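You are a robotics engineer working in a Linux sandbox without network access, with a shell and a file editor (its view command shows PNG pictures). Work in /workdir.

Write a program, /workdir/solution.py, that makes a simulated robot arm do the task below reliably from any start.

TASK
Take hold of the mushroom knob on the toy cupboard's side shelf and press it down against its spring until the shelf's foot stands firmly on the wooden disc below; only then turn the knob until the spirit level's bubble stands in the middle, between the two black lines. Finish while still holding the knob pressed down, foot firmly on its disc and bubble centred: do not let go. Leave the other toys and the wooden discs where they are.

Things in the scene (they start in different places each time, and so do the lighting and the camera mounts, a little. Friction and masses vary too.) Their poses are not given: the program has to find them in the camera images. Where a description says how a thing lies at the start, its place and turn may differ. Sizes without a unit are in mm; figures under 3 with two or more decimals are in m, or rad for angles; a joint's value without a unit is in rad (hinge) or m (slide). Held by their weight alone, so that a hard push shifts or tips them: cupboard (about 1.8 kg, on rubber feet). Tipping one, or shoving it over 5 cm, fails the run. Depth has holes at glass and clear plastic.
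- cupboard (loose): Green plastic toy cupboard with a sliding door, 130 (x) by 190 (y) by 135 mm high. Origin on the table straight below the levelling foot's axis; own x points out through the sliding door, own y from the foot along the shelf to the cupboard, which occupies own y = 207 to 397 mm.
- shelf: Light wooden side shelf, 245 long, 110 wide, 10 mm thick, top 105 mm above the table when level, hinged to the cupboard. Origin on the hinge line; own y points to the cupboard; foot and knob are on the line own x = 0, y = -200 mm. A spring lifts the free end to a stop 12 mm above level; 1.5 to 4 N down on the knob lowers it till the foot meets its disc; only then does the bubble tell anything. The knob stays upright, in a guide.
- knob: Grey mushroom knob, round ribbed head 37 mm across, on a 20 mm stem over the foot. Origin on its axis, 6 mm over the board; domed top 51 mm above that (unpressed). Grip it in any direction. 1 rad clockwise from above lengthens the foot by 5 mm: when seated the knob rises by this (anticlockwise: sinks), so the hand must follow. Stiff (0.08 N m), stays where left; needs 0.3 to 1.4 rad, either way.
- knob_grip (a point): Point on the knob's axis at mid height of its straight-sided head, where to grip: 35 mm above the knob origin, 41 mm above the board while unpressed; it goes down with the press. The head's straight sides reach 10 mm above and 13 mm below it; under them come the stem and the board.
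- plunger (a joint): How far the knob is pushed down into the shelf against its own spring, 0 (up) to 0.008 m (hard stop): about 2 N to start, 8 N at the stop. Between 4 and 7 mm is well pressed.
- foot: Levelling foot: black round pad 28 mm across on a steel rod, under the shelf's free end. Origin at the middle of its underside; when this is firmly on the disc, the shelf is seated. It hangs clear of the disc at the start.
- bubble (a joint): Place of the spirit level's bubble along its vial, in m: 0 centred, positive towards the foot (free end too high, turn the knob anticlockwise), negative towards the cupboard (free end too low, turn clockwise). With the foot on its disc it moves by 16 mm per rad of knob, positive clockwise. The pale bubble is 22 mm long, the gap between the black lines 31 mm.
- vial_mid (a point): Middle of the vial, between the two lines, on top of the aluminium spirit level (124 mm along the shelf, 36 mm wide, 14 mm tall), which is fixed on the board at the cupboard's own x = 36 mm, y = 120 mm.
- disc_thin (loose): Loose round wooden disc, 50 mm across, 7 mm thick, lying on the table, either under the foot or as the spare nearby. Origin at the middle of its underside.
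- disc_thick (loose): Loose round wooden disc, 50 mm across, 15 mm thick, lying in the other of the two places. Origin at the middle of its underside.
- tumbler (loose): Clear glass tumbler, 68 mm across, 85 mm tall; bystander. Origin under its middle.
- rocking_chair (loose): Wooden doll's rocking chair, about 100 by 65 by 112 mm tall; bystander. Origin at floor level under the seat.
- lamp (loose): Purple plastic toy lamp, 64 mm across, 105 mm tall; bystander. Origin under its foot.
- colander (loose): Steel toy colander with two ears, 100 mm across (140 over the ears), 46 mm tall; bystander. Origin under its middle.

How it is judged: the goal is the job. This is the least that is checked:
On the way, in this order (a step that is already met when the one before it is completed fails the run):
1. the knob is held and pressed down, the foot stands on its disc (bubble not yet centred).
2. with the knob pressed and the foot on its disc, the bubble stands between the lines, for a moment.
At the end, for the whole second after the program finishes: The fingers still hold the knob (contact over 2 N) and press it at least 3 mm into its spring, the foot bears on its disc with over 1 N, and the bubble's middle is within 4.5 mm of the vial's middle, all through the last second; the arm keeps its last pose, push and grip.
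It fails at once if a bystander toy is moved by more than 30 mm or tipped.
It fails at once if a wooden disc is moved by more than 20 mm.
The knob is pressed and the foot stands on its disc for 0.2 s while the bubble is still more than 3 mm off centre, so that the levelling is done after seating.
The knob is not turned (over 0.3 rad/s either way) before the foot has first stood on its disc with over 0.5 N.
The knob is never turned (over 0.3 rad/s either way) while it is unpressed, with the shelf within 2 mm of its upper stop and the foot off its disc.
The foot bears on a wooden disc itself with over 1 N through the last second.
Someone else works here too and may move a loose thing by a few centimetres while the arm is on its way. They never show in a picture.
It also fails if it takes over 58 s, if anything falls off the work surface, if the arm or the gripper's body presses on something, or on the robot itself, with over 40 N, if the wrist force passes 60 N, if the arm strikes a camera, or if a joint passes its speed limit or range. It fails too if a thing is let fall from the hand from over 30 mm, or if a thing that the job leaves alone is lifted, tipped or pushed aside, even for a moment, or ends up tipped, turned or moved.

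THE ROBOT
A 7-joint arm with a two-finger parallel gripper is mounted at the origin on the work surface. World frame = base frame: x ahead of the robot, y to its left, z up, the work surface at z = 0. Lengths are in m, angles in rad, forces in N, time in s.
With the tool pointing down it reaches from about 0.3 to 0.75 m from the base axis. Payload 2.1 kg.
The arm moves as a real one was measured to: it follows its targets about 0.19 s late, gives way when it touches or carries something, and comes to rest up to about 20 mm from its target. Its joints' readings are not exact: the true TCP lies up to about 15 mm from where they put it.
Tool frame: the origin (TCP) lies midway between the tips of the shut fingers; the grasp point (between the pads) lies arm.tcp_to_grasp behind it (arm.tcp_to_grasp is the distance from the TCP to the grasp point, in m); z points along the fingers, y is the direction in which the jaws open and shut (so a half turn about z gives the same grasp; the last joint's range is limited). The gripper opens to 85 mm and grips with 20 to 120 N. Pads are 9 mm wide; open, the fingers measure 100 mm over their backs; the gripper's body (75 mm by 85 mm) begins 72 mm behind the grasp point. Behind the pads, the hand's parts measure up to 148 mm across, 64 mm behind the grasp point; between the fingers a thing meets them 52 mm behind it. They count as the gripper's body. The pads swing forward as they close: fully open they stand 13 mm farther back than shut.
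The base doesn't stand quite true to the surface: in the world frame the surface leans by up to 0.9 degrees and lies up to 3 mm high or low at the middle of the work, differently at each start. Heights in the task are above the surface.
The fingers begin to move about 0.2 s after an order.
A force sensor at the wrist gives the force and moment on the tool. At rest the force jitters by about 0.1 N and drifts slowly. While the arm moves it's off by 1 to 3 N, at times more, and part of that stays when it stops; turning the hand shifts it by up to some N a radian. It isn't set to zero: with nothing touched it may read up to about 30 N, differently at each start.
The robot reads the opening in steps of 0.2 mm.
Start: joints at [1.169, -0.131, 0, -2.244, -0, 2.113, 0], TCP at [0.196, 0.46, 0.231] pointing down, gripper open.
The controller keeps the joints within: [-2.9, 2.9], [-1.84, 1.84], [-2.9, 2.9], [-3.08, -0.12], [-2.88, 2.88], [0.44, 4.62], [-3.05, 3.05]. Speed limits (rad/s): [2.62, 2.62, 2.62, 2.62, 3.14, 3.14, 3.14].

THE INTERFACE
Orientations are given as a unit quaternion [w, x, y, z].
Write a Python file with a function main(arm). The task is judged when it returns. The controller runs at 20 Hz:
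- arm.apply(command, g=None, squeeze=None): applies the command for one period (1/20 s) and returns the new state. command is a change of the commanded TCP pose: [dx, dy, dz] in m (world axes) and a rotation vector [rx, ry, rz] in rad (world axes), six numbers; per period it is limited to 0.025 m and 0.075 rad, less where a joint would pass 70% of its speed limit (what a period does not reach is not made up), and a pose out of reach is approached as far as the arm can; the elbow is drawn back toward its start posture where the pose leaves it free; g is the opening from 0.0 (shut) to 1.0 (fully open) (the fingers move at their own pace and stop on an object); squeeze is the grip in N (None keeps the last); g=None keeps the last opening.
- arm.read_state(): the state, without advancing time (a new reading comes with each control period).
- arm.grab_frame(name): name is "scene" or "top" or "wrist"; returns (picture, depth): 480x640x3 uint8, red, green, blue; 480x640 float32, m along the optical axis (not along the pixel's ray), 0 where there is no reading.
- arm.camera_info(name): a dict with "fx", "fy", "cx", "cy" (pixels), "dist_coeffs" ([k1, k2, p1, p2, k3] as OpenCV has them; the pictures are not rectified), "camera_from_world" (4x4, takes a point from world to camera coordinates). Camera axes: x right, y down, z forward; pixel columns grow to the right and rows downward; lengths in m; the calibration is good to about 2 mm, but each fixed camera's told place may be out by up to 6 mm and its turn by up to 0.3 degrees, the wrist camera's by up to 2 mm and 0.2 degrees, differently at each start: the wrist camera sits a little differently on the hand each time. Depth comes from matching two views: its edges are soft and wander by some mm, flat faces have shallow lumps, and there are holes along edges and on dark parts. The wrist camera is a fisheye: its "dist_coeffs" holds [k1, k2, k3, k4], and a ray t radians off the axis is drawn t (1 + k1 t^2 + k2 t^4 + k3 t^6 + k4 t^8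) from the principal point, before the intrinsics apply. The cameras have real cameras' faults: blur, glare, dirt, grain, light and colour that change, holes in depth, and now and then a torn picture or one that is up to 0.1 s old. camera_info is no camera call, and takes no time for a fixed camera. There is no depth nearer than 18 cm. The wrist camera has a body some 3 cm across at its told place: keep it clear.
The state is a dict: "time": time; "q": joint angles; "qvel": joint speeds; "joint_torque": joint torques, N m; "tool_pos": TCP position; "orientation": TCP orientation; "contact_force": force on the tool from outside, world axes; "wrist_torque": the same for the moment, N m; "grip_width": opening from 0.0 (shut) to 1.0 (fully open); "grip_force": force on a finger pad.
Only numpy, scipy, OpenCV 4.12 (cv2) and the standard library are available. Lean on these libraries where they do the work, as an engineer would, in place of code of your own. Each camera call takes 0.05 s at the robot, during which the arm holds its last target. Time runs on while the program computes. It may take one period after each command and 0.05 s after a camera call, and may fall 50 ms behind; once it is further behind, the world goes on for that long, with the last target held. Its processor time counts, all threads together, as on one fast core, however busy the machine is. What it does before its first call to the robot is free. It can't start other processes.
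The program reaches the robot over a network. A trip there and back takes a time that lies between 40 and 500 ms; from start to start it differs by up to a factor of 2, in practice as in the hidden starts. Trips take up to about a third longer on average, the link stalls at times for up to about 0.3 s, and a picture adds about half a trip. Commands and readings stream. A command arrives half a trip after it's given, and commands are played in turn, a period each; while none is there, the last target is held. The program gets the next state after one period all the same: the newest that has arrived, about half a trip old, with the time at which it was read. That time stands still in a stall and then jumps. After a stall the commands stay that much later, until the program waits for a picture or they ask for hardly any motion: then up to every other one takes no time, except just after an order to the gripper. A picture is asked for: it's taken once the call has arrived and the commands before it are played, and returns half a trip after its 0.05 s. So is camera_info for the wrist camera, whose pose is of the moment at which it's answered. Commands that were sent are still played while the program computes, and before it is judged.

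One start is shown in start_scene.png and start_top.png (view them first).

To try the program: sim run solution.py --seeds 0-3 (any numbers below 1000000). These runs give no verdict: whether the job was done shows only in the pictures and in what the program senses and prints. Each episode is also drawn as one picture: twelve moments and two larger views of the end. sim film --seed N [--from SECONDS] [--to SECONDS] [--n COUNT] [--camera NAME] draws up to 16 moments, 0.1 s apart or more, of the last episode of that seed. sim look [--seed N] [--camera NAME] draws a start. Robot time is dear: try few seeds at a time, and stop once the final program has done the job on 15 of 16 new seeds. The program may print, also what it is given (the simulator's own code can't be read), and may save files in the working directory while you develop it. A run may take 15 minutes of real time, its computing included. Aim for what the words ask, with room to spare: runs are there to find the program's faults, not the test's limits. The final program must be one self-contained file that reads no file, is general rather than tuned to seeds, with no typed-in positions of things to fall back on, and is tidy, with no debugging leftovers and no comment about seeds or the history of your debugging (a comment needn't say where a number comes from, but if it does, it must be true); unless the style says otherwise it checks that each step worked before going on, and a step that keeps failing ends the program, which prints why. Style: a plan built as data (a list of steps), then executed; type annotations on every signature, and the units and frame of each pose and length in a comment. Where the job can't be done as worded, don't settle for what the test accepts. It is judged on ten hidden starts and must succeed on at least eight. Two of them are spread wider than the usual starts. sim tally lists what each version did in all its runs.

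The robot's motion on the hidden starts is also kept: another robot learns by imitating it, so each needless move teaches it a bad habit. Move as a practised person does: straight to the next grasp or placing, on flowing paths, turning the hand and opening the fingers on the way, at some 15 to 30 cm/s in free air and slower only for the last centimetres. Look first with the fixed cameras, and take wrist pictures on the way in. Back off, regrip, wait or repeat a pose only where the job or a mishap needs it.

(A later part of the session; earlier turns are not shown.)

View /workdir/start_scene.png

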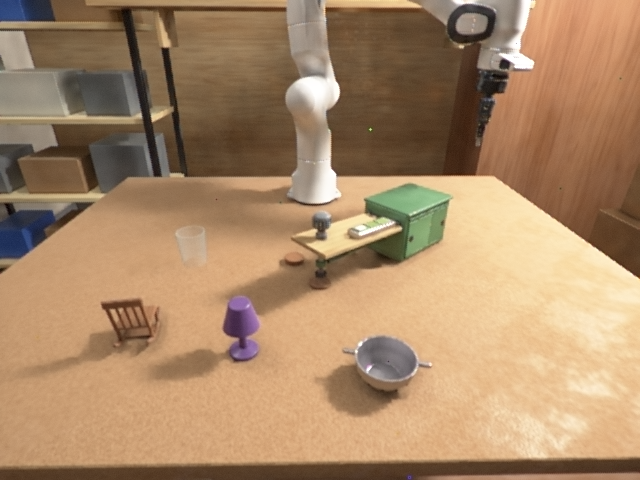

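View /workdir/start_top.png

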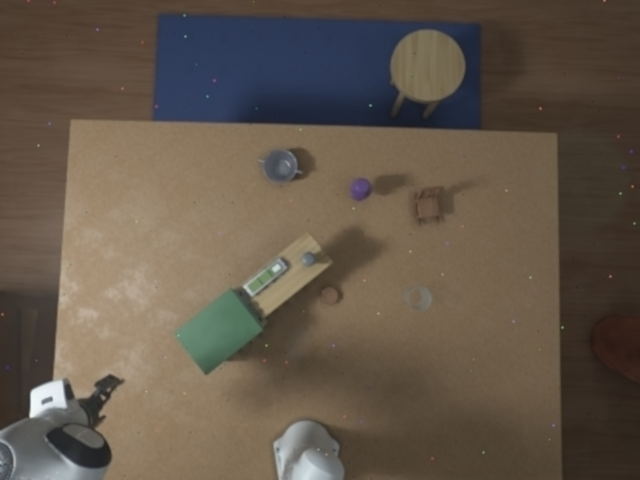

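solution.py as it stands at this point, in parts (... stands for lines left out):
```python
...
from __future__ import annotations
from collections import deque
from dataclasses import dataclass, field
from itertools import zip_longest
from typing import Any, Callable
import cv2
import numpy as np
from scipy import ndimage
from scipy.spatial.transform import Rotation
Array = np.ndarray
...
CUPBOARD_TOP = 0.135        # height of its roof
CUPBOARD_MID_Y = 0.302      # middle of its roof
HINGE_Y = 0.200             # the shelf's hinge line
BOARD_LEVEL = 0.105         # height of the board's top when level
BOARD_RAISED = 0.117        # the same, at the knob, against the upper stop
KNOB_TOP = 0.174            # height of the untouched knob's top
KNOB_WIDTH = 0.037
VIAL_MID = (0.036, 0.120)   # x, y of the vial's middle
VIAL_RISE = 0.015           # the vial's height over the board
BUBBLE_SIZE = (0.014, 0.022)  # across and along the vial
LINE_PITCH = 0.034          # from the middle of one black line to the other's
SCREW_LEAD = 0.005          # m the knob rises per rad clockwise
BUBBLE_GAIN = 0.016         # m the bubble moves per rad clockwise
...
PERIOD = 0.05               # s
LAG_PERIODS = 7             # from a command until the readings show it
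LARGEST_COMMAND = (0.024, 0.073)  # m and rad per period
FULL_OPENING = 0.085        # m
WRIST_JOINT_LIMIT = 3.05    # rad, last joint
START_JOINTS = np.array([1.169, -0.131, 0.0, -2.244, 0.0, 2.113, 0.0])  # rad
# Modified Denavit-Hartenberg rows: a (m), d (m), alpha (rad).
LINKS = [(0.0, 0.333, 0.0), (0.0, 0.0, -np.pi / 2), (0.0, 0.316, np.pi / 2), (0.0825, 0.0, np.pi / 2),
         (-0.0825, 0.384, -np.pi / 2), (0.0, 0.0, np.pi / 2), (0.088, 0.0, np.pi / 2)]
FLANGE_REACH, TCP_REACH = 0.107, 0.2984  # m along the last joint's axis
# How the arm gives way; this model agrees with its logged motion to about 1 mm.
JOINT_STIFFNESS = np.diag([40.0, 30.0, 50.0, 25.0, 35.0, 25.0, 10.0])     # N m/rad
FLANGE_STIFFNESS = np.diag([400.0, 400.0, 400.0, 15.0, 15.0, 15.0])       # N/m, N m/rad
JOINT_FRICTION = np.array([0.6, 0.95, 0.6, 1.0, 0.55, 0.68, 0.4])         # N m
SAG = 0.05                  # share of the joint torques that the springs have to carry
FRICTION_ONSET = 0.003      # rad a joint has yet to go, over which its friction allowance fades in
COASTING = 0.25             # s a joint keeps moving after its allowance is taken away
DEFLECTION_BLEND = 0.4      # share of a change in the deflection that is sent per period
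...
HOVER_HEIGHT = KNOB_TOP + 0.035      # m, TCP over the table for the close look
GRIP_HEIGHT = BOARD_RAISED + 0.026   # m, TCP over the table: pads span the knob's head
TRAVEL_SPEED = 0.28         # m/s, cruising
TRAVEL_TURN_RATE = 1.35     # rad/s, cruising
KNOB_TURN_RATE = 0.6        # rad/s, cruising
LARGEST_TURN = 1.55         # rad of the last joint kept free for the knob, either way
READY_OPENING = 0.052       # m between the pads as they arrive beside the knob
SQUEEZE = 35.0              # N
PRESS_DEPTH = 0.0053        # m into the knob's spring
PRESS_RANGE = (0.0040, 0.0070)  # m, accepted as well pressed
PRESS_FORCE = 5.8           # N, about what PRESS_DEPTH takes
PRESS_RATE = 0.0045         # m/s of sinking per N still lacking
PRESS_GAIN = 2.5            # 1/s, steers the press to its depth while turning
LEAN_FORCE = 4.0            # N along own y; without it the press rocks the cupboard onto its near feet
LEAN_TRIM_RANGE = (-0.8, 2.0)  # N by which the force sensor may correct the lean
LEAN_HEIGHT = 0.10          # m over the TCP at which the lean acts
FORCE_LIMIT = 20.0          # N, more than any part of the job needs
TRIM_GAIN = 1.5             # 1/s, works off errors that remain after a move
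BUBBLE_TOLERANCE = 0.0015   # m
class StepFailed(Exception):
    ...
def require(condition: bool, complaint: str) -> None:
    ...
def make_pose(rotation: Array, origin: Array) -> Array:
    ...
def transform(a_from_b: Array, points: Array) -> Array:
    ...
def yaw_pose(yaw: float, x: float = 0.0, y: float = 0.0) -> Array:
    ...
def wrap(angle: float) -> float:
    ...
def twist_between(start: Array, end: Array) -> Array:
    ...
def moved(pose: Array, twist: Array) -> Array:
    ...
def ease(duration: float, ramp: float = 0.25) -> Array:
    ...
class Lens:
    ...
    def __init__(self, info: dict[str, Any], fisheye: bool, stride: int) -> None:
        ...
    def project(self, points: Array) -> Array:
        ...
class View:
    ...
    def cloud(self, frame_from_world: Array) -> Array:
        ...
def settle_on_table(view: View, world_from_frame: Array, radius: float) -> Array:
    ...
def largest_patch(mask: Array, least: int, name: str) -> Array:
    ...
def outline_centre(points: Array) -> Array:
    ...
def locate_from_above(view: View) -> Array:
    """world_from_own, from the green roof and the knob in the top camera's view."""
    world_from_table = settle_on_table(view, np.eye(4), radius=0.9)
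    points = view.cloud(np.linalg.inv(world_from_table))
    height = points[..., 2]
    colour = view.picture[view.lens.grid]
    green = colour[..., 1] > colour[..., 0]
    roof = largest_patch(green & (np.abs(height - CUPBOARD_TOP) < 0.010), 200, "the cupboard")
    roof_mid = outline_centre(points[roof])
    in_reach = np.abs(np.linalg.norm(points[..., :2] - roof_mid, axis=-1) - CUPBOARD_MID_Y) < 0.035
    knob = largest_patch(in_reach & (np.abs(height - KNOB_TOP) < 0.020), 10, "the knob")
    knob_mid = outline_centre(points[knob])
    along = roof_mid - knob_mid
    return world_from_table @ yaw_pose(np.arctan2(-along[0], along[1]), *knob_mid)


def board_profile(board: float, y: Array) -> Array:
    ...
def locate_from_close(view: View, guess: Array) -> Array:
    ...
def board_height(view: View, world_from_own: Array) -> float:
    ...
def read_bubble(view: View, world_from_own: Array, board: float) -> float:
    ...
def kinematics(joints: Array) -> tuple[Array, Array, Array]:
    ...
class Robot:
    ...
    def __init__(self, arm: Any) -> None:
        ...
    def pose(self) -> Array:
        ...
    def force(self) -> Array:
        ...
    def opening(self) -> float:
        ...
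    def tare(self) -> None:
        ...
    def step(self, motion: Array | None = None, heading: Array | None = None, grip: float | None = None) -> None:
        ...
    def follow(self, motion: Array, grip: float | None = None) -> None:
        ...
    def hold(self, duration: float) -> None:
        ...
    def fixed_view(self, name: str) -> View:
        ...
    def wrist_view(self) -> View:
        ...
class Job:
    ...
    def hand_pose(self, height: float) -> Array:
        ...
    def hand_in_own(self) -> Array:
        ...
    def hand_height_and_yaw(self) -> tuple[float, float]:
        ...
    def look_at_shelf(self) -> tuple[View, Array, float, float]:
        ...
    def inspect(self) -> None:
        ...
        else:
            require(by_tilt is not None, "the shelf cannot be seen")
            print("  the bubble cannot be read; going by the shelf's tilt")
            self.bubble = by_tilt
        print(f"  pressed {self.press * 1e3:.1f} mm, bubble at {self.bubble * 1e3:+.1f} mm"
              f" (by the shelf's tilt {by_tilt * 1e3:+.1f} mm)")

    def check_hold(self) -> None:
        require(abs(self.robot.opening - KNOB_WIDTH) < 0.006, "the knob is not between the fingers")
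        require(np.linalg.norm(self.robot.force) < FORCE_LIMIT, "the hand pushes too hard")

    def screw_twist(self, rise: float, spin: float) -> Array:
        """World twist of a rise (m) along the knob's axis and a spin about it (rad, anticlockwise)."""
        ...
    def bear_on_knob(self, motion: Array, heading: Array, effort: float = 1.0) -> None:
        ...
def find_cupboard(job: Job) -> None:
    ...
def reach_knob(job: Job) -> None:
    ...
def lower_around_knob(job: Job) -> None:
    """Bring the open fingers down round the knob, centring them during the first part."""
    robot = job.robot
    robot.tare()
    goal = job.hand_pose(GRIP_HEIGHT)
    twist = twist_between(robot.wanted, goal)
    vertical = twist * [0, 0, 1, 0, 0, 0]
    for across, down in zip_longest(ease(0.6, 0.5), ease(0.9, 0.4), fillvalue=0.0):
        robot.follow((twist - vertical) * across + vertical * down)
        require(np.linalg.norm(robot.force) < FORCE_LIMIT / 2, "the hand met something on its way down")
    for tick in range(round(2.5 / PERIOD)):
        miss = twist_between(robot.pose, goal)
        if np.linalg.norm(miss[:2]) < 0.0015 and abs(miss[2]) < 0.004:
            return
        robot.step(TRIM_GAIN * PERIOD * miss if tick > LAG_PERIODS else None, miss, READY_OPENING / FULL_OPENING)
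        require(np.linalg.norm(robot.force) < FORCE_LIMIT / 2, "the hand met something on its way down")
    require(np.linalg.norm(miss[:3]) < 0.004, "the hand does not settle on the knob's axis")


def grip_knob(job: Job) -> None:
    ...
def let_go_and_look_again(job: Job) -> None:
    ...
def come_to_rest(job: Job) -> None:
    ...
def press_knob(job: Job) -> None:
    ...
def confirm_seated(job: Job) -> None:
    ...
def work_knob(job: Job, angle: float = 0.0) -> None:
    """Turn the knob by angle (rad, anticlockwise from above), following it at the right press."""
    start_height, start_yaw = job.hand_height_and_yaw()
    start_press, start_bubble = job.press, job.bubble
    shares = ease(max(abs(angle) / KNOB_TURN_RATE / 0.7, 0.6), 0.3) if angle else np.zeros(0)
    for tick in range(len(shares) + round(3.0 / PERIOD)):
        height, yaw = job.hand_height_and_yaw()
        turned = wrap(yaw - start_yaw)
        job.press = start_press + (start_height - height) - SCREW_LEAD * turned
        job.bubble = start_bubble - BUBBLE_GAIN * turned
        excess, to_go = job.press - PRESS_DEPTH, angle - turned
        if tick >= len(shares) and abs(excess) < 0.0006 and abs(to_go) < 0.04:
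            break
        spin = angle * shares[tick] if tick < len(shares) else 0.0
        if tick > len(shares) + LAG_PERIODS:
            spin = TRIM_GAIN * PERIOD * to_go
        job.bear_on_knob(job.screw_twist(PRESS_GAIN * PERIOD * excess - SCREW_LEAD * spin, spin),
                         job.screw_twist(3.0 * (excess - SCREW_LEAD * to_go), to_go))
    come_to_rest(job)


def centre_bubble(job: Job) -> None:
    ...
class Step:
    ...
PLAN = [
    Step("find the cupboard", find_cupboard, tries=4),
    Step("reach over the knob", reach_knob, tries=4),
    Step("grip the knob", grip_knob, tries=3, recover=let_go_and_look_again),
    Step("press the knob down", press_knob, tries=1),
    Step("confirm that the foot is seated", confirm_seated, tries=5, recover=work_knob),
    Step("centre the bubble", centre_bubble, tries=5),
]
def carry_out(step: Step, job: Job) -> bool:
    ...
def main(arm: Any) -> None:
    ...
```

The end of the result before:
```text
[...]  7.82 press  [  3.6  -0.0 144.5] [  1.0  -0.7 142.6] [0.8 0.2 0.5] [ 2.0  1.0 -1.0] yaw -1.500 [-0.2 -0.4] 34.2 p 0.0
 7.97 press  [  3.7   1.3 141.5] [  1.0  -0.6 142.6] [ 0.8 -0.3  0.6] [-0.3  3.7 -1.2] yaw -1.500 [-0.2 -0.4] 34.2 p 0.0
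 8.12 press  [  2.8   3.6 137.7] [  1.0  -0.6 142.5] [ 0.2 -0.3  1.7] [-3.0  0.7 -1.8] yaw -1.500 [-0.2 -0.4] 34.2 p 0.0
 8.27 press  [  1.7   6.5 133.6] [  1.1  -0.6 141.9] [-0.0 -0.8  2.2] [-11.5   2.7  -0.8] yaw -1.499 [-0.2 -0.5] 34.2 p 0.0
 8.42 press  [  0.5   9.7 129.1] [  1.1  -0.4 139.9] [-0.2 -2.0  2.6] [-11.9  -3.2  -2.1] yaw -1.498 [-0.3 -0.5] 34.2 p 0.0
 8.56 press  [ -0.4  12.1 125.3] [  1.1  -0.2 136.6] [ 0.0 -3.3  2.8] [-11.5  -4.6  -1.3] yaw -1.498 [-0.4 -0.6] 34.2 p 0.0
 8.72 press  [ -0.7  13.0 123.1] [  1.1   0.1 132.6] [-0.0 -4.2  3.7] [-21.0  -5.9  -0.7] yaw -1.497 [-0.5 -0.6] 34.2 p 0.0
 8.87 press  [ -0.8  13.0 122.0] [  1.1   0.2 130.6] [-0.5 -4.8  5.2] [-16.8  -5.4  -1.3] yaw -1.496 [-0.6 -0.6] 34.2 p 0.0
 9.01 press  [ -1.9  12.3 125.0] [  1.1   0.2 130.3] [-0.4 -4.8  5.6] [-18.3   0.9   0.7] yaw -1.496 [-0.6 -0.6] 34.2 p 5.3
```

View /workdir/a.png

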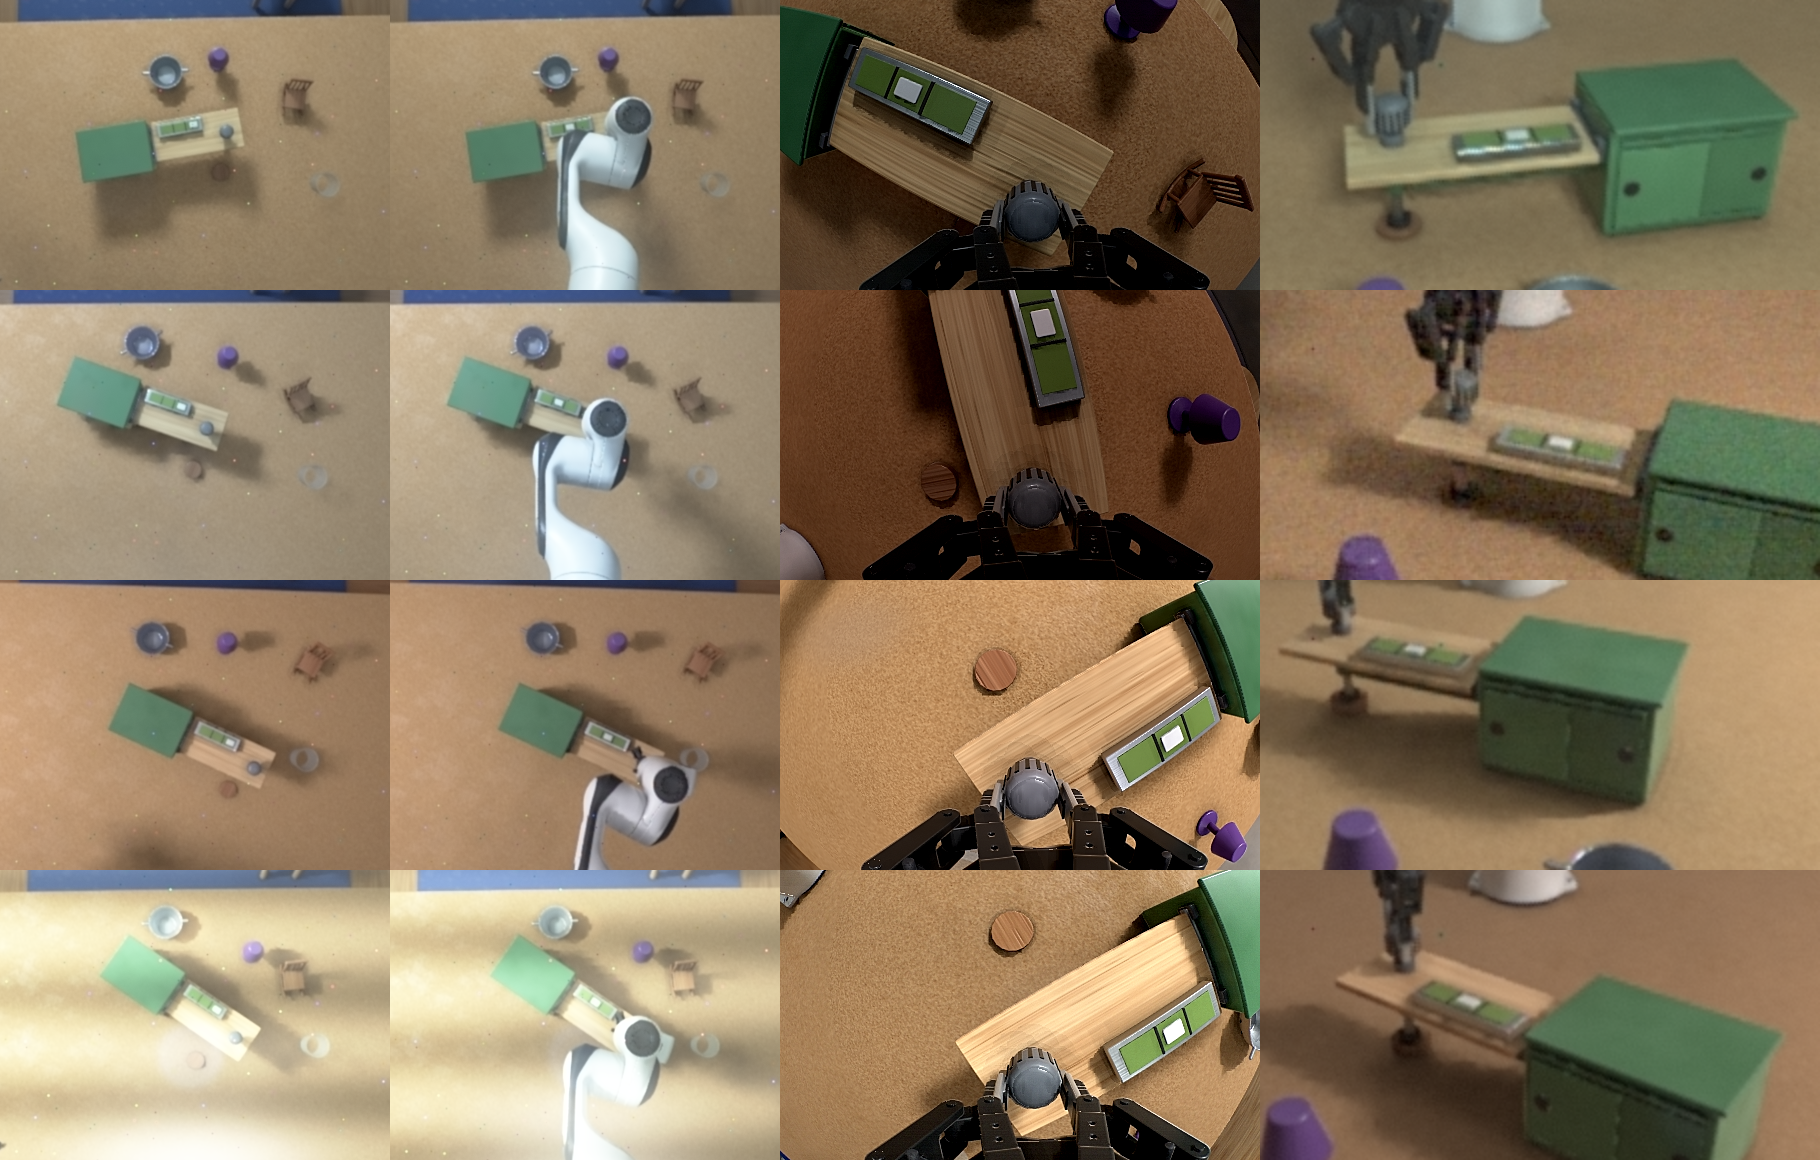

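```bash
cd /workdir; python3 - <<'E'
s=open('solution.py').read()
def sub(a,b):
    global s
    assert a in s,a
    s=s.replace(a,b)
sub("green = colour[..., 1] > colour[..., 0]","green = colour[..., 1] >= colour[..., 0]  # equal where the picture is overexposed")
sub("# How the arm gives way; this model agrees with its logged motion to about 1 mm.","# An approximate model of how the arm gives way.")
sub("""        job.bear_on_knob(job.screw_twist(PRESS_GAIN * PERIOD * excess - SCREW_LEAD * spin, spin),
                         job.screw_twist(3.0 * (excess - SCREW_LEAD * to_go), to_go))
""","""        rise = PRESS_GAIN * PERIOD * excess - SCREW_LEAD * spin
        # The rise still to come is overstated, so that even a small one frees the joints.
        heading = job.screw_twist(3.0 * (excess - SCREW_LEAD * to_go), to_go)
        job.bear_on_knob(job.screw_twist(rise, spin), heading)
""")
sub("""        robot.follow((twist - vertical) * across + vertical * down)
        require(np.linalg.norm(robot.force) < FORCE_LIMIT / 2, "the hand met something on its way down")
""","""        robot.follow((twist - vertical) * across + vertical * down)
        job.check_free()
""")
sub("""        require(np.linalg.norm(robot.force) < FORCE_LIMIT / 2, "the hand met something on its way down")
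""","""        job.check_free()
""")
sub("    def check_hold(self)","""    def check_free(self) -> None:
        require(np.linalg.norm(self.robot.force) < FORCE_LIMIT / 2, "the hand met something on its way down")

    def check_hold(self)""")
open('solution.py','w').write(s)
E
cat solution.py; awk 'length>120' solution.py
```

```text
"""Seat the toy cupboard's shelf by its knob, then level it by the spirit level.

Units: m, rad, N, s.  Frames:
  world  the robot's base frame, as the joint readings give it;
  tool   origin at the TCP, z along the fingers, y across the jaws;
  own    the cupboard's: origin on the table under the knob, y along the shelf
         to the cupboard, z up along the knob's axis.
A pose is a 4x4 matrix named a_from_b, taking points from frame b to frame a.
"""
from __future__ import annotations

from collections import deque
from dataclasses import dataclass, field
from itertools import zip_longest
from typing import Any, Callable

import cv2
import numpy as np
from scipy import ndimage
from scipy.spatial.transform import Rotation

Array = np.ndarray

# The cupboard (lengths in m, own frame).
CUPBOARD_TOP = 0.135        # height of its roof
CUPBOARD_MID_Y = 0.302      # middle of its roof
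HINGE_Y = 0.200             # the shelf's hinge line
BOARD_LEVEL = 0.105         # height of the board's top when level
BOARD_RAISED = 0.117        # the same, at the knob, against the upper stop
KNOB_TOP = 0.174            # height of the untouched knob's top
KNOB_WIDTH = 0.037
VIAL_MID = (0.036, 0.120)   # x, y of the vial's middle
VIAL_RISE = 0.015           # the vial's height over the board
BUBBLE_SIZE = (0.014, 0.022)  # across and along the vial
LINE_PITCH = 0.034          # from the middle of one black line to the other's
SCREW_LEAD = 0.005          # m the knob rises per rad clockwise
BUBBLE_GAIN = 0.016         # m the bubble moves per rad clockwise

# The robot.
PERIOD = 0.05               # s
LAG_PERIODS = 7             # from a command until the readings show it
LARGEST_COMMAND = (0.024, 0.073)  # m and rad per period
FULL_OPENING = 0.085        # m
WRIST_JOINT_LIMIT = 3.05    # rad, last joint
START_JOINTS = np.array([1.169, -0.131, 0.0, -2.244, 0.0, 2.113, 0.0])  # rad
# Modified Denavit-Hartenberg rows: a (m), d (m), alpha (rad).
LINKS = [(0.0, 0.333, 0.0), (0.0, 0.0, -np.pi / 2), (0.0, 0.316, np.pi / 2), (0.0825, 0.0, np.pi / 2),
         (-0.0825, 0.384, -np.pi / 2), (0.0, 0.0, np.pi / 2), (0.088, 0.0, np.pi / 2)]
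FLANGE_REACH, TCP_REACH = 0.107, 0.2984  # m along the last joint's axis
# An approximate model of how the arm gives way.
JOINT_STIFFNESS = np.diag([40.0, 30.0, 50.0, 25.0, 35.0, 25.0, 10.0])     # N m/rad
FLANGE_STIFFNESS = np.diag([400.0, 400.0, 400.0, 15.0, 15.0, 15.0])       # N/m, N m/rad
JOINT_FRICTION = np.array([0.6, 0.95, 0.6, 1.0, 0.55, 0.68, 0.4])         # N m
SAG = 0.05                  # share of the joint torques that the springs have to carry
FRICTION_ONSET = 0.003      # rad a joint has yet to go, over which its friction allowance fades in
COASTING = 0.25             # s a joint keeps moving after its allowance is taken away
DEFLECTION_BLEND = 0.4      # share of a change in the deflection that is sent per period

# How the job is done.
HOVER_HEIGHT = KNOB_TOP + 0.035      # m, TCP over the table for the close look
GRIP_HEIGHT = BOARD_RAISED + 0.026   # m, TCP over the table: pads span the knob's head
TRAVEL_SPEED = 0.28         # m/s, cruising
TRAVEL_TURN_RATE = 1.35     # rad/s, cruising
KNOB_TURN_RATE = 0.6        # rad/s, cruising
LARGEST_TURN = 1.55         # rad of the last joint kept free for the knob, either way
READY_OPENING = 0.052       # m between the pads as they arrive beside the knob
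SQUEEZE = 35.0              # N
PRESS_DEPTH = 0.0053        # m into the knob's spring
PRESS_RANGE = (0.0040, 0.0070)  # m, accepted as well pressed
PRESS_FORCE = 5.8           # N, about what PRESS_DEPTH takes
PRESS_RATE = 0.0045         # m/s of sinking per N still lacking
PRESS_GAIN = 2.5            # 1/s, steers the press to its depth while turning
LEAN_FORCE = 4.0            # N along own y; without it the press rocks the cupboard onto its near feet
LEAN_TRIM_RANGE = (-0.8, 2.0)  # N by which the force sensor may correct the lean
LEAN_HEIGHT = 0.10          # m over the TCP at which the lean acts
FORCE_LIMIT = 20.0          # N, more than any part of the job needs
TRIM_GAIN = 1.5             # 1/s, works off errors that remain after a move
BUBBLE_TOLERANCE = 0.0015   # m


class StepFailed(Exception):
    """A step did not reach its goal; the message says why."""


def require(condition: bool, complaint: str) -> None:
    if not condition:
        raise StepFailed(complaint)


# ------------------------------------------------------------------ geometry

def make_pose(rotation: Array, origin: Array) -> Array:
    """Pose from a 3x3 rotation and an origin (m), both in the outer frame."""
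    pose = np.eye(4)
    pose[:3, :3], pose[:3, 3] = rotation, origin
    return pose


def transform(a_from_b: Array, points: Array) -> Array:
    """Points (..., 3) in m, from frame b to frame a."""
    return points @ a_from_b[:3, :3].T + a_from_b[:3, 3]


def yaw_pose(yaw: float, x: float = 0.0, y: float = 0.0) -> Array:
    """Pose turned by yaw (rad) about z and shifted by x, y (m, outer frame)."""
    return make_pose(Rotation.from_euler("z", yaw).as_matrix(), np.array([x, y, 0.0]))


def wrap(angle: float) -> float:
    return (angle + np.pi) % (2 * np.pi) - np.pi


def twist_between(start: Array, end: Array) -> Array:
    """Shift (m) and rotation vector (rad), both in outer axes, from pose start to pose end."""
    turn = Rotation.from_matrix(end[:3, :3] @ start[:3, :3].T).as_rotvec()
    return np.concatenate([end[:3, 3] - start[:3, 3], turn])


def moved(pose: Array, twist: Array) -> Array:
    """The pose shifted (m) and turned about its origin (rad) by a twist in outer axes."""
    return make_pose(Rotation.from_rotvec(twist[3:]).as_matrix() @ pose[:3, :3], pose[:3, 3] + twist[:3])


def ease(duration: float, ramp: float = 0.25) -> Array:
    """Shares of a move, one per period: smooth ramps at both ends, cruising between.

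    ramp is the part of the duration (s) that each ramp takes.
    """
    count = max(2, round(duration / PERIOD))
    phase = (np.arange(count) + 0.5) / count
    speed = np.sin(np.pi / 2 * np.minimum(np.minimum(phase, 1 - phase) / ramp, 1)) ** 2
    return speed / speed.sum()


# ---------------------------------------------------------------- perception

class Lens:
    """A camera's intrinsics, and the rays of a grid of every stride-th pixel."""

    def __init__(self, info: dict[str, Any], fisheye: bool, stride: int) -> None:
        self.matrix = np.array([[info["fx"], 0, info["cx"]], [0, info["fy"], info["cy"]], [0, 0, 1]])
        self.distortion = np.asarray(info["dist_coeffs"], float)
        self.model = cv2.fisheye if fisheye else cv2
        self.grid = np.s_[::stride, ::stride]
        pixels = np.dstack(np.meshgrid(np.arange(0.0, 640, stride), np.arange(0.0, 480, stride)))
        flat = self.model.undistortPoints(pixels.reshape(-1, 1, 2), self.matrix, self.distortion)
        self.rays = np.dstack([flat.reshape(pixels.shape), np.ones(pixels.shape[:2])])

    def project(self, points: Array) -> Array:
        """Pixels (..., 2) of points (..., 3) in m, camera frame."""
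        pixels, _ = self.model.projectPoints(
            points.reshape(-1, 1, 3), np.zeros(3), np.zeros(3), self.matrix, self.distortion)
        return pixels.reshape(*points.shape[:-1], 2).astype(np.float32)


@dataclass
class View:
    picture: Array              # RGB
    depth: Array                # m along the optical axis, 0 for no reading
    lens: Lens
    world_from_camera: Array

    def cloud(self, frame_from_world: Array) -> Array:
        """Points (rows, columns, 3) in m in the given frame; NaN where depth is missing."""
        depth = self.depth[self.lens.grid]
        points = self.lens.rays * np.where(depth > 0, depth, np.nan)[..., None]
        return transform(frame_from_world @ self.world_from_camera, points)


def settle_on_table(view: View, world_from_frame: Array, radius: float) -> Array:
    """The frame, tilted and lifted onto the table seen within radius (m) of its origin."""
    points = view.cloud(np.linalg.inv(world_from_frame))[::2, ::2].reshape(-1, 3)
    points = points[(np.abs(points[:, 2]) < 0.04) & (np.hypot(points[:, 0], points[:, 1]) < radius)]
    design = np.column_stack([points[:, :2], np.ones(len(points))])
    inliers = np.ones(len(points), bool)
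    for tolerance in (0.010, 0.005, 0.004):  # m
        require(inliers.sum() > 300, "too little of the table is in view")
        plane = np.linalg.lstsq(design[inliers], points[inliers, 2], rcond=None)[0]
        inliers = np.abs(design @ plane - points[:, 2]) < tolerance
    tilt = Rotation.from_rotvec([plane[1], -plane[0], 0.0]).as_matrix()
    return world_from_frame @ make_pose(tilt, np.array([0.0, 0.0, plane[2]]))


def largest_patch(mask: Array, least: int, name: str) -> Array:
    """The largest connected part of an image mask, which must have `least` pixels."""
    labels, _ = ndimage.label(mask)
    sizes = np.bincount(labels[mask], minlength=1)
    require(sizes.max() >= least, f"{name} is not in view")
    return labels == sizes.argmax()


def outline_centre(points: Array) -> Array:
    """Middle x, y (m) of the points' convex outline, which holes in the depth do not shift."""
    moments = cv2.moments(cv2.convexHull((points[:, :2] * 1000).astype(np.float32)))
    require(moments["m00"] > 0, "an outline has no area")
    return np.array([moments["m10"], moments["m01"]]) / moments["m00"] / 1000


def locate_from_above(view: View) -> Array:
    """world_from_own, from the green roof and the knob in the top camera's view."""
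    world_from_table = settle_on_table(view, np.eye(4), radius=0.9)
    points = view.cloud(np.linalg.inv(world_from_table))
    height = points[..., 2]
    colour = view.picture[view.lens.grid]
    green = colour[..., 1] >= colour[..., 0]  # equal where the picture is overexposed
    roof = largest_patch(green & (np.abs(height - CUPBOARD_TOP) < 0.010), 200, "the cupboard")
    roof_mid = outline_centre(points[roof])
    in_reach = np.abs(np.linalg.norm(points[..., :2] - roof_mid, axis=-1) - CUPBOARD_MID_Y) < 0.035
    knob = largest_patch(in_reach & (np.abs(height - KNOB_TOP) < 0.020), 10, "the knob")
    knob_mid = outline_centre(points[knob])
    along = roof_mid - knob_mid
    return world_from_table @ yaw_pose(np.arctan2(-along[0], along[1]), *knob_mid)


def board_profile(board: float, y: Array) -> Array:
    """Height (m, own frame) of the board's top at own y (m), given its height at the knob."""
    return BOARD_LEVEL + (board - BOARD_LEVEL) * (1 - y / HINGE_Y)


def locate_from_close(view: View, guess: Array) -> Array:
    """world_from_own, refined from a guess by the knob and the level in a wrist view."""
    world_from_guess = settle_on_table(view, guess, radius=0.35)
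    points = view.cloud(np.linalg.inv(world_from_guess))
    height = points[..., 2]
    nearby = np.hypot(points[..., 0], points[..., 1]) < 0.11
    head = largest_patch(nearby & (np.abs(height - KNOB_TOP) < 0.015), 80, "the knob")
    cap = head & (height > np.percentile(height[head], 75) - 0.0035)
    knob_mid = outline_centre(points[cap])

    distance = np.linalg.norm(points[..., :2] - knob_mid, axis=-1)
    on_level = np.abs(height - board_profile(BOARD_RAISED, distance) - VIAL_RISE) < 0.006
    level = largest_patch(on_level & (distance > 0.05) & (distance < 0.195), 200, "the spirit level")
    to_vial = outline_centre(points[level]) - knob_mid
    require(abs(np.linalg.norm(to_vial) - np.hypot(*VIAL_MID)) < 0.025, "the knob and the level do not match up")
    yaw = np.arctan2(to_vial[1], to_vial[0]) - np.arctan2(VIAL_MID[1], VIAL_MID[0])
    return world_from_guess @ yaw_pose(yaw, *knob_mid)


def board_height(view: View, world_from_own: Array) -> float:
    """Height (m, own frame) of the board's top at the knob's axis."""
    x, y, z = view.cloud(np.linalg.inv(world_from_own)).reshape(-1, 3).T
    beside_level = (x < 0.008) | (y < 0.045)
    bare = (np.abs(x) < 0.047) & (y > -0.038) & (y < 0.11) & beside_level & (np.hypot(x, y) > 0.025)
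    bare &= np.abs(z - BOARD_LEVEL) < 0.018
    require(bare.sum() > 60, "too little of the board is in view")
    return BOARD_LEVEL + float(np.median((z[bare] - BOARD_LEVEL) * HINGE_Y / (HINGE_Y - y[bare])))


def read_bubble(view: View, world_from_own: Array, board: float) -> float:
    """The bubble's place (m, positive towards the foot); board is board_height's result."""
    cell = 0.0005  # m per pixel of the rectified strip, whose rows run along own y
    x, y = np.meshgrid(VIAL_MID[0] + np.arange(-40, 41) * cell, VIAL_MID[1] + np.arange(-110, 111) * cell)
    z = board_profile(board, y) + VIAL_RISE
    camera_from_own = np.linalg.inv(view.world_from_camera) @ world_from_own
    pixels = view.lens.project(transform(camera_from_own, np.dstack([x, y, z])))
    strip = cv2.remap(view.picture, pixels, None, cv2.INTER_LINEAR).astype(np.float32)

    # The pale bubble stands out from the green liquid most in the blue channel.
    width, length = (round(size / cell) for size in BUBBLE_SIZE)
    template = np.pad(np.ones((length, width), np.float32), 6)
    scores = cv2.matchTemplate(strip[..., 2], template, cv2.TM_CCOEFF_NORMED)
    _, score, _, (left, top) = cv2.minMaxLoc(scores)
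    require(score > 0.6, "the bubble is not in view")
    row, column = top + (template.shape[0] - 1) / 2, left + template.shape[1] // 2

    # The black lines show on both sides of the bubble, wherever it stands.
    margins = np.abs(np.abs(np.arange(strip.shape[1]) - column) * cell - 0.010) < 0.0013
    brightness = ndimage.gaussian_filter1d(np.log(strip[:, margins, 1].mean(axis=1) + 5), 1.5)
    darkness = ndimage.grey_closing(brightness, 17) - brightness
    pitch = round(LINE_PITCH / cell)
    pairs = np.sqrt(darkness[:-pitch] * darkness[pitch:])
    middles = np.arange(len(pairs)) + pitch / 2
    pairs[np.abs(middles - len(strip) // 2) * cell > 0.010] = 0
    require(pairs.max() > 0.1, "the vial's lines are not in view")
    return float((middles[pairs.argmax()] - row) * cell)


# --------------------------------------------------------------------- robot

def kinematics(joints: Array) -> tuple[Array, Array, Array]:
    """world_from_tool and the 6x7 Jacobians (world axes) at the TCP and the flange; joints in rad."""
    link = np.eye(4)
    axes, origins = [], []
    for (a, d, alpha), angle in zip(LINKS, joints):
        ca, sa, c, s = np.cos(alpha), np.sin(alpha), np.cos(angle), np.sin(angle)
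        link = link @ np.array([[c, -s, 0, a], [s * ca, c * ca, -sa, -d * sa],
                                [s * sa, c * sa, ca, d * ca], [0, 0, 0, 1]])
        axes.append(link[:3, 2])
        origins.append(link[:3, 3])
    tcp, flange = (link[:3, 3] + reach * link[:3, 2] for reach in (TCP_REACH, FLANGE_REACH))
    at_tcp, at_flange = (np.hstack([np.cross(axes, point - origins), axes]).T for point in (tcp, flange))
    return make_pose(link[:3, :3], tcp), at_tcp, at_flange


class Robot:
    """The arm and its sensors.

    The arm is springy and its joints stick, so the pose sent to it is the wanted pose
< truncated lines 299-303 >
...  self.arm = arm
        wrist_info = arm.camera_info("wrist")
        self.state = arm.read_state()
        self.wrist_lens = Lens(wrist_info, fisheye=True, stride=2)
        self.tool_from_camera = np.linalg.inv(wrist_info["camera_from_world"] @ self.pose)
        self.sent = kinematics(START_JOINTS)[0]     # world_from_tool, as commanded
        self.wanted = self.pose                     # world_from_tool, where the hand should be
        self.deflection = twist_between(self.wanted, self.sent)
        self.friction = np.zeros(7)                 # N m spent on each joint's friction
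        self.push = np.zeros(6)                     # N and N m to exert at the TCP, world axes
        self.raw_forces = deque([self.state["contact_force"]], maxlen=4)
        self.force_zero = self.state["contact_force"]

    @property
    def pose(self) -> Array:
        """world_from_tool as read."""
        rotation = Rotation.from_quat(self.state["orientation"], scalar_first=True)
        return make_pose(rotation.as_matrix(), self.state["tool_pos"])

    @property
    def force(self) -> Array:
        """Force on the tool since the last tare (N, world axes)."""
        return self.state["contact_force"] - self.force_zero

    @property
    def opening(self) -> float:
        """Gap between the pads (m)."""
        return self.state["grip_width"] * FULL_OPENING

    def tare(self) -> None:
        self.force_zero = np.mean(self.raw_forces, axis=0)

    def step(self, motion: Array | None = None, heading: Array | None = None, grip: float | None = None) -> None:
        """One period. motion moves the wanted pose; heading is the way the hand has yet to go.

        Both are twists (m, rad, world axes). Without a heading, the friction allowance is kept.
        """
        if motion is not None:
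            self.wanted = moved(self.wanted, motion)
        _, jacobian, at_flange = kinematics(self.state["q"])
        if heading is not None:
            to_go = np.linalg.pinv(jacobian) @ heading
            under_way = np.clip(COASTING * self.state["qvel"] * np.sign(to_go), 0.0, np.abs(to_go))
            self.friction = JOINT_FRICTION * np.sign(to_go) * np.tanh((np.abs(to_go) - under_way) / FRICTION_ONSET)
        torque = self.friction + SAG * self.state["joint_torque"] + jacobian.T @ self.push
        stiffness = JOINT_STIFFNESS + at_flange.T @ FLANGE_STIFFNESS @ at_flange
        self.deflection += DEFLECTION_BLEND * (jacobian @ np.linalg.solve(stiffness, torque) - self.deflection)

        command = twist_between(self.sent, moved(self.wanted, self.deflection))
        command /= max(1.0, *(np.linalg.norm(command.reshape(2, 3), axis=1) / LARGEST_COMMAND))
        self.sent = moved(self.sent, command)
        self.state = self.arm.apply(command, grip, None if grip is None else SQUEEZE)
        self.raw_forces.append(self.state["contact_force"])

    def follow(self, motion: Array, grip: float | None = None) -> None:
        """One period in free air: move the wanted pose by a twist (m, rad, world axes) and chase it."""
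        self.step(motion, twist_between(self.pose, moved(self.wanted, motion)), grip)

    def hold(self, duration: float) -> None:
        for _ in range(round(duration / PERIOD)):
            self.step()

    def fixed_view(self, name: str) -> View:
        info = self.arm.camera_info(name)
        picture, depth = self.arm.grab_frame(name)
        return View(picture, depth, Lens(info, fisheye=False, stride=2), np.linalg.inv(info["camera_from_world"]))

    def wrist_view(self) -> View:
        picture, depth = self.arm.grab_frame("wrist")
        self.state = self.arm.read_state()
        return View(picture, depth, self.wrist_lens, self.pose @ self.tool_from_camera)


# ----------------------------------------------------------------------- job

@dataclass
class Job:
    """What the steps share."""
    robot: Robot
    world_from_own: Array = field(default_factory=lambda: np.eye(4))
    hand_yaw: float = 0.0       # rad, own frame: where tool x points at the grip
    free_gap: float = 0.0       # m from the board up to the TCP, knob held but not pressed
    press: float = 0.0          # m the knob is pressed in
    bubble: float = 0.0         # m, the bubble's place
    lean_trim: float = 0.0      # N added to LEAN_FORCE so that the sensor feels it

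    def hand_pose(self, height: float) -> Array:
        """world_from_tool on the knob's axis, pointing down, the TCP height (m) over the table."""
        pointing_down = make_pose(np.diag([1.0, -1.0, -1.0]), np.array([0.0, 0.0, height]))
        return self.world_from_own @ yaw_pose(self.hand_yaw) @ pointing_down

    def hand_in_own(self) -> Array:
        """own_from_tool as read."""
        return np.linalg.inv(self.world_from_own) @ self.robot.pose

    def hand_height_and_yaw(self) -> tuple[float, float]:
        """The TCP's height (m) and tool x's bearing (rad), own frame."""
        hand = self.hand_in_own()
        return hand[2, 3], np.arctan2(hand[1, 0], hand[0, 0])

    def look_at_shelf(self) -> tuple[View, Array, float, float]:
        """A wrist view, world_from_own for it, the board's height (m) and the TCP's over it (m)."""
        view = self.robot.wrist_view()
        world_from_own = settle_on_table(view, self.world_from_own, radius=0.35)
        board = board_height(view, world_from_own)
        hand = transform(np.linalg.inv(world_from_own), self.robot.pose[:3, 3])
        return view, world_from_own, board, hand[2] - board

    def inspect(self) -> None:
        """Measure the press and the bubble, looking again if a picture is unusable."""
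        by_tilt = None
        for _ in range(3):
            try:
                view, world_from_own, board, gap = self.look_at_shelf()
                self.press = self.free_gap - gap
                by_tilt = (board - BOARD_LEVEL) * BUBBLE_GAIN / SCREW_LEAD
                self.bubble = read_bubble(view, world_from_own, board)
                require(abs(self.bubble - by_tilt) < 0.012, "the bubble's reading is at odds with the shelf's tilt")
                break
            except StepFailed as failure:
                print(f"  unusable picture: {failure}")
        else:
            require(by_tilt is not None, "the shelf cannot be seen")
            print("  the bubble cannot be read; going by the shelf's tilt")
            self.bubble = by_tilt
        print(f"  pressed {self.press * 1e3:.1f} mm, bubble at {self.bubble * 1e3:+.1f} mm"
              f" (by the shelf's tilt {by_tilt * 1e3:+.1f} mm)")

    def check_free(self) -> None:
        require(np.linalg.norm(self.robot.force) < FORCE_LIMIT / 2, "the hand met something on its way down")

    def check_hold(self) -> None:
        require(abs(self.robot.opening - KNOB_WIDTH) < 0.006, "the knob is not between the fingers")
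        require(np.linalg.norm(self.robot.force) < FORCE_LIMIT, "the hand pushes too hard")

    def screw_twist(self, rise: float, spin: float) -> Array:
        """World twist of a rise (m) along the knob's axis and a spin about it (rad, anticlockwise)."""
        axis = self.world_from_own[:3, 2]
        return np.concatenate([axis * rise, axis * spin])

    def bear_on_knob(self, motion: Array, heading: Array, effort: float = 1.0) -> None:
        """One period of Robot.step with a share (effort) of the press and of the lean on the knob."""
        along, up = self.world_from_own[:3, 1], self.world_from_own[:3, 2]
        lacking = effort * LEAN_FORCE + self.robot.force @ along
        self.lean_trim = np.clip(self.lean_trim + TRIM_GAIN * PERIOD * lacking, *LEAN_TRIM_RANGE)
        lean = (effort * LEAN_FORCE + self.lean_trim) * along
        self.robot.push = np.concatenate([lean - effort * PRESS_FORCE * up, np.cross(LEAN_HEIGHT * up, lean)])
        self.robot.step(motion, heading)
        self.check_hold()


def find_cupboard(job: Job) -> None:
    job.world_from_own = locate_from_above(job.robot.fixed_view("top"))

    # Turn the wrist camera (on the tool's -x side) to face the vial, as far as that
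    # leaves the last joint room to turn the knob either way.
    own_yaw = np.arctan2(job.world_from_own[1, 0], job.world_from_own[0, 0])
    base_yaw = np.arctan2(job.world_from_own[1, 3], job.world_from_own[0, 3])
    facing_vial = own_yaw + np.arctan2(-VIAL_MID[1], -VIAL_MID[0])
    room = WRIST_JOINT_LIMIT - LARGEST_TURN
    job.hand_yaw = base_yaw + np.clip(wrap(facing_vial - base_yaw), -room, room) - own_yaw


def reach_knob(job: Job) -> None:
    """Go straight to just over the knob, turning on the way, and find it again from there."""
    robot = job.robot
    twist = twist_between(robot.wanted, job.hand_pose(HOVER_HEIGHT))
    cruise = max(np.linalg.norm(twist[:3]) / TRAVEL_SPEED, np.linalg.norm(twist[3:]) / TRAVEL_TURN_RATE)
    for share in np.pad(ease(max(cruise / 0.75, 0.6)), (0, 4)):
        robot.follow(twist * share, grip=1.0)
    expected = job.world_from_own
    job.world_from_own = locate_from_close(robot.wrist_view(), expected)
    job.hand_yaw -= twist_between(expected, job.world_from_own)[5]
    offset = np.linalg.norm(job.hand_in_own()[:2, 3])
    require(offset < 0.028, f"the knob lies {offset * 1e3:.0f} mm to the side of the hand")


def lower_around_knob(job: Job) -> None:
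    """Bring the open fingers down round the knob, centring them during the first part."""
    robot = job.robot
    robot.tare()
    goal = job.hand_pose(GRIP_HEIGHT)
    twist = twist_between(robot.wanted, goal)
    vertical = twist * [0, 0, 1, 0, 0, 0]
    for across, down in zip_longest(ease(0.6, 0.5), ease(0.9, 0.4), fillvalue=0.0):
        robot.follow((twist - vertical) * across + vertical * down)
        job.check_free()
    for tick in range(round(2.5 / PERIOD)):
        miss = twist_between(robot.pose, goal)
        if np.linalg.norm(miss[:2]) < 0.0015 and abs(miss[2]) < 0.004:
            return
        robot.step(TRIM_GAIN * PERIOD * miss if tick > LAG_PERIODS else None, miss, READY_OPENING / FULL_OPENING)
        job.check_free()
    require(np.linalg.norm(miss[:3]) < 0.004, "the hand does not settle on the knob's axis")


def grip_knob(job: Job) -> None:
    robot = job.robot
    lower_around_knob(job)
    goal = job.hand_pose(GRIP_HEIGHT)
    for opening in np.linspace(READY_OPENING, KNOB_WIDTH - 0.004, 8):  # gently, so as not to twist the knob
        robot.step(heading=twist_between(robot.pose, goal), grip=opening / FULL_OPENING)
        if opening > KNOB_WIDTH:
            robot.tare()
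    for _ in range(round(1.5 / PERIOD)):
        robot.step(heading=np.zeros(6), grip=0.0)
        if robot.state["grip_force"] > 0.7 * SQUEEZE:
            break
    robot.hold(0.1)
    job.check_hold()
    *_, job.free_gap = job.look_at_shelf()
    robot.wanted = robot.pose


def let_go_and_look_again(job: Job) -> None:
    job.robot.step(grip=1.0)
    job.robot.hold(0.6)
    reach_knob(job)


def come_to_rest(job: Job) -> None:
    """Keep bearing on the knob while the arm stops and the bubble settles."""
    for _ in range(5):
        job.bear_on_knob(np.zeros(6), np.zeros(6))


def press_knob(job: Job) -> None:
    """Push down, slowing as the force nears what a good press takes."""
    efforts = np.cumsum(ease(0.9, 0.3))
    downward = job.screw_twist(-0.02, 0.0)
    for tick in range(round(8.0 / PERIOD)):
        lacking = PRESS_FORCE - job.robot.force[2]
        if lacking < 0.5 and tick >= len(efforts):
            break
        effort = efforts[min(tick, len(efforts) - 1)]
        sink = effort * PRESS_RATE * max(lacking, 0.0) * PERIOD
        job.bear_on_knob(job.screw_twist(-sink, 0.0), downward, effort)
    else:
        raise StepFailed("the knob offers no resistance")
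    job.press = PRESS_DEPTH
    come_to_rest(job)


def confirm_seated(job: Job) -> None:
    """A well pressed knob carries more than the shelf's spring can, so the foot bears the rest."""
    job.inspect()
    require(PRESS_RANGE[0] < job.press < PRESS_RANGE[1], f"the knob is pressed by {job.press * 1e3:.1f} mm")


def work_knob(job: Job, angle: float = 0.0) -> None:
    """Turn the knob by angle (rad, anticlockwise from above), following it at the right press."""
    start_height, start_yaw = job.hand_height_and_yaw()
    start_press, start_bubble = job.press, job.bubble
    shares = ease(max(abs(angle) / KNOB_TURN_RATE / 0.7, 0.6), 0.3) if angle else np.zeros(0)
    for tick in range(len(shares) + round(3.0 / PERIOD)):
        height, yaw = job.hand_height_and_yaw()
        turned = wrap(yaw - start_yaw)
        job.press = start_press + (start_height - height) - SCREW_LEAD * turned
        job.bubble = start_bubble - BUBBLE_GAIN * turned
        excess, to_go = job.press - PRESS_DEPTH, angle - turned
        if tick >= len(shares) and abs(excess) < 0.0006 and abs(to_go) < 0.04:
            break
        spin = angle * shares[tick] if tick < len(shares) else 0.0
        if tick > len(shares) + LAG_PERIODS:
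            spin = TRIM_GAIN * PERIOD * to_go
        rise = PRESS_GAIN * PERIOD * excess - SCREW_LEAD * spin
        # The rise still to come is overstated, so that even a small one frees the joints.
        heading = job.screw_twist(3.0 * (excess - SCREW_LEAD * to_go), to_go)
        job.bear_on_knob(job.screw_twist(rise, spin), heading)
    come_to_rest(job)


def centre_bubble(job: Job) -> None:
    work_knob(job, job.bubble / BUBBLE_GAIN if abs(job.bubble) > BUBBLE_TOLERANCE else 0.0)
    confirm_seated(job)
    require(abs(job.bubble) <= BUBBLE_TOLERANCE, f"the bubble stands at {job.bubble * 1e3:+.1f} mm")


# ---------------------------------------------------------------------- plan

@dataclass(frozen=True)
class Step:
    """An action that checks its own result; `recover` runs before each further try."""
    name: str
    action: Callable[[Job], None]
    tries: int
    recover: Callable[[Job], None] | None = None


PLAN = [
    Step("find the cupboard", find_cupboard, tries=4),
    Step("reach over the knob", reach_knob, tries=4),
    Step("grip the knob", grip_knob, tries=3, recover=let_go_and_look_again),
    Step("press the knob down", press_knob, tries=1),
    Step("confirm that the foot is seated", confirm_seated, tries=5, recover=work_knob),
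    Step("centre the bubble", centre_bubble, tries=5),
]


def carry_out(step: Step, job: Job) -> bool:
    for attempt in range(step.tries):
        try:
            if attempt and step.recover:
                step.recover(job)
            step.action(job)
        except StepFailed as failure:
            print(f"{step.name}, try {attempt + 1} of {step.tries}: {failure}")
        else:
            print(f"{step.name}: done at {job.robot.state['time']:.1f} s")
            return True
    return False


def main(arm: Any) -> None:
    job = Job(Robot(arm))
    for step in PLAN:
        if not carry_out(step, job):
            print(f"Stopped: could not {step.name}.")
            return
    print("Holding the knob pressed, foot on its disc, bubble centred.")
```

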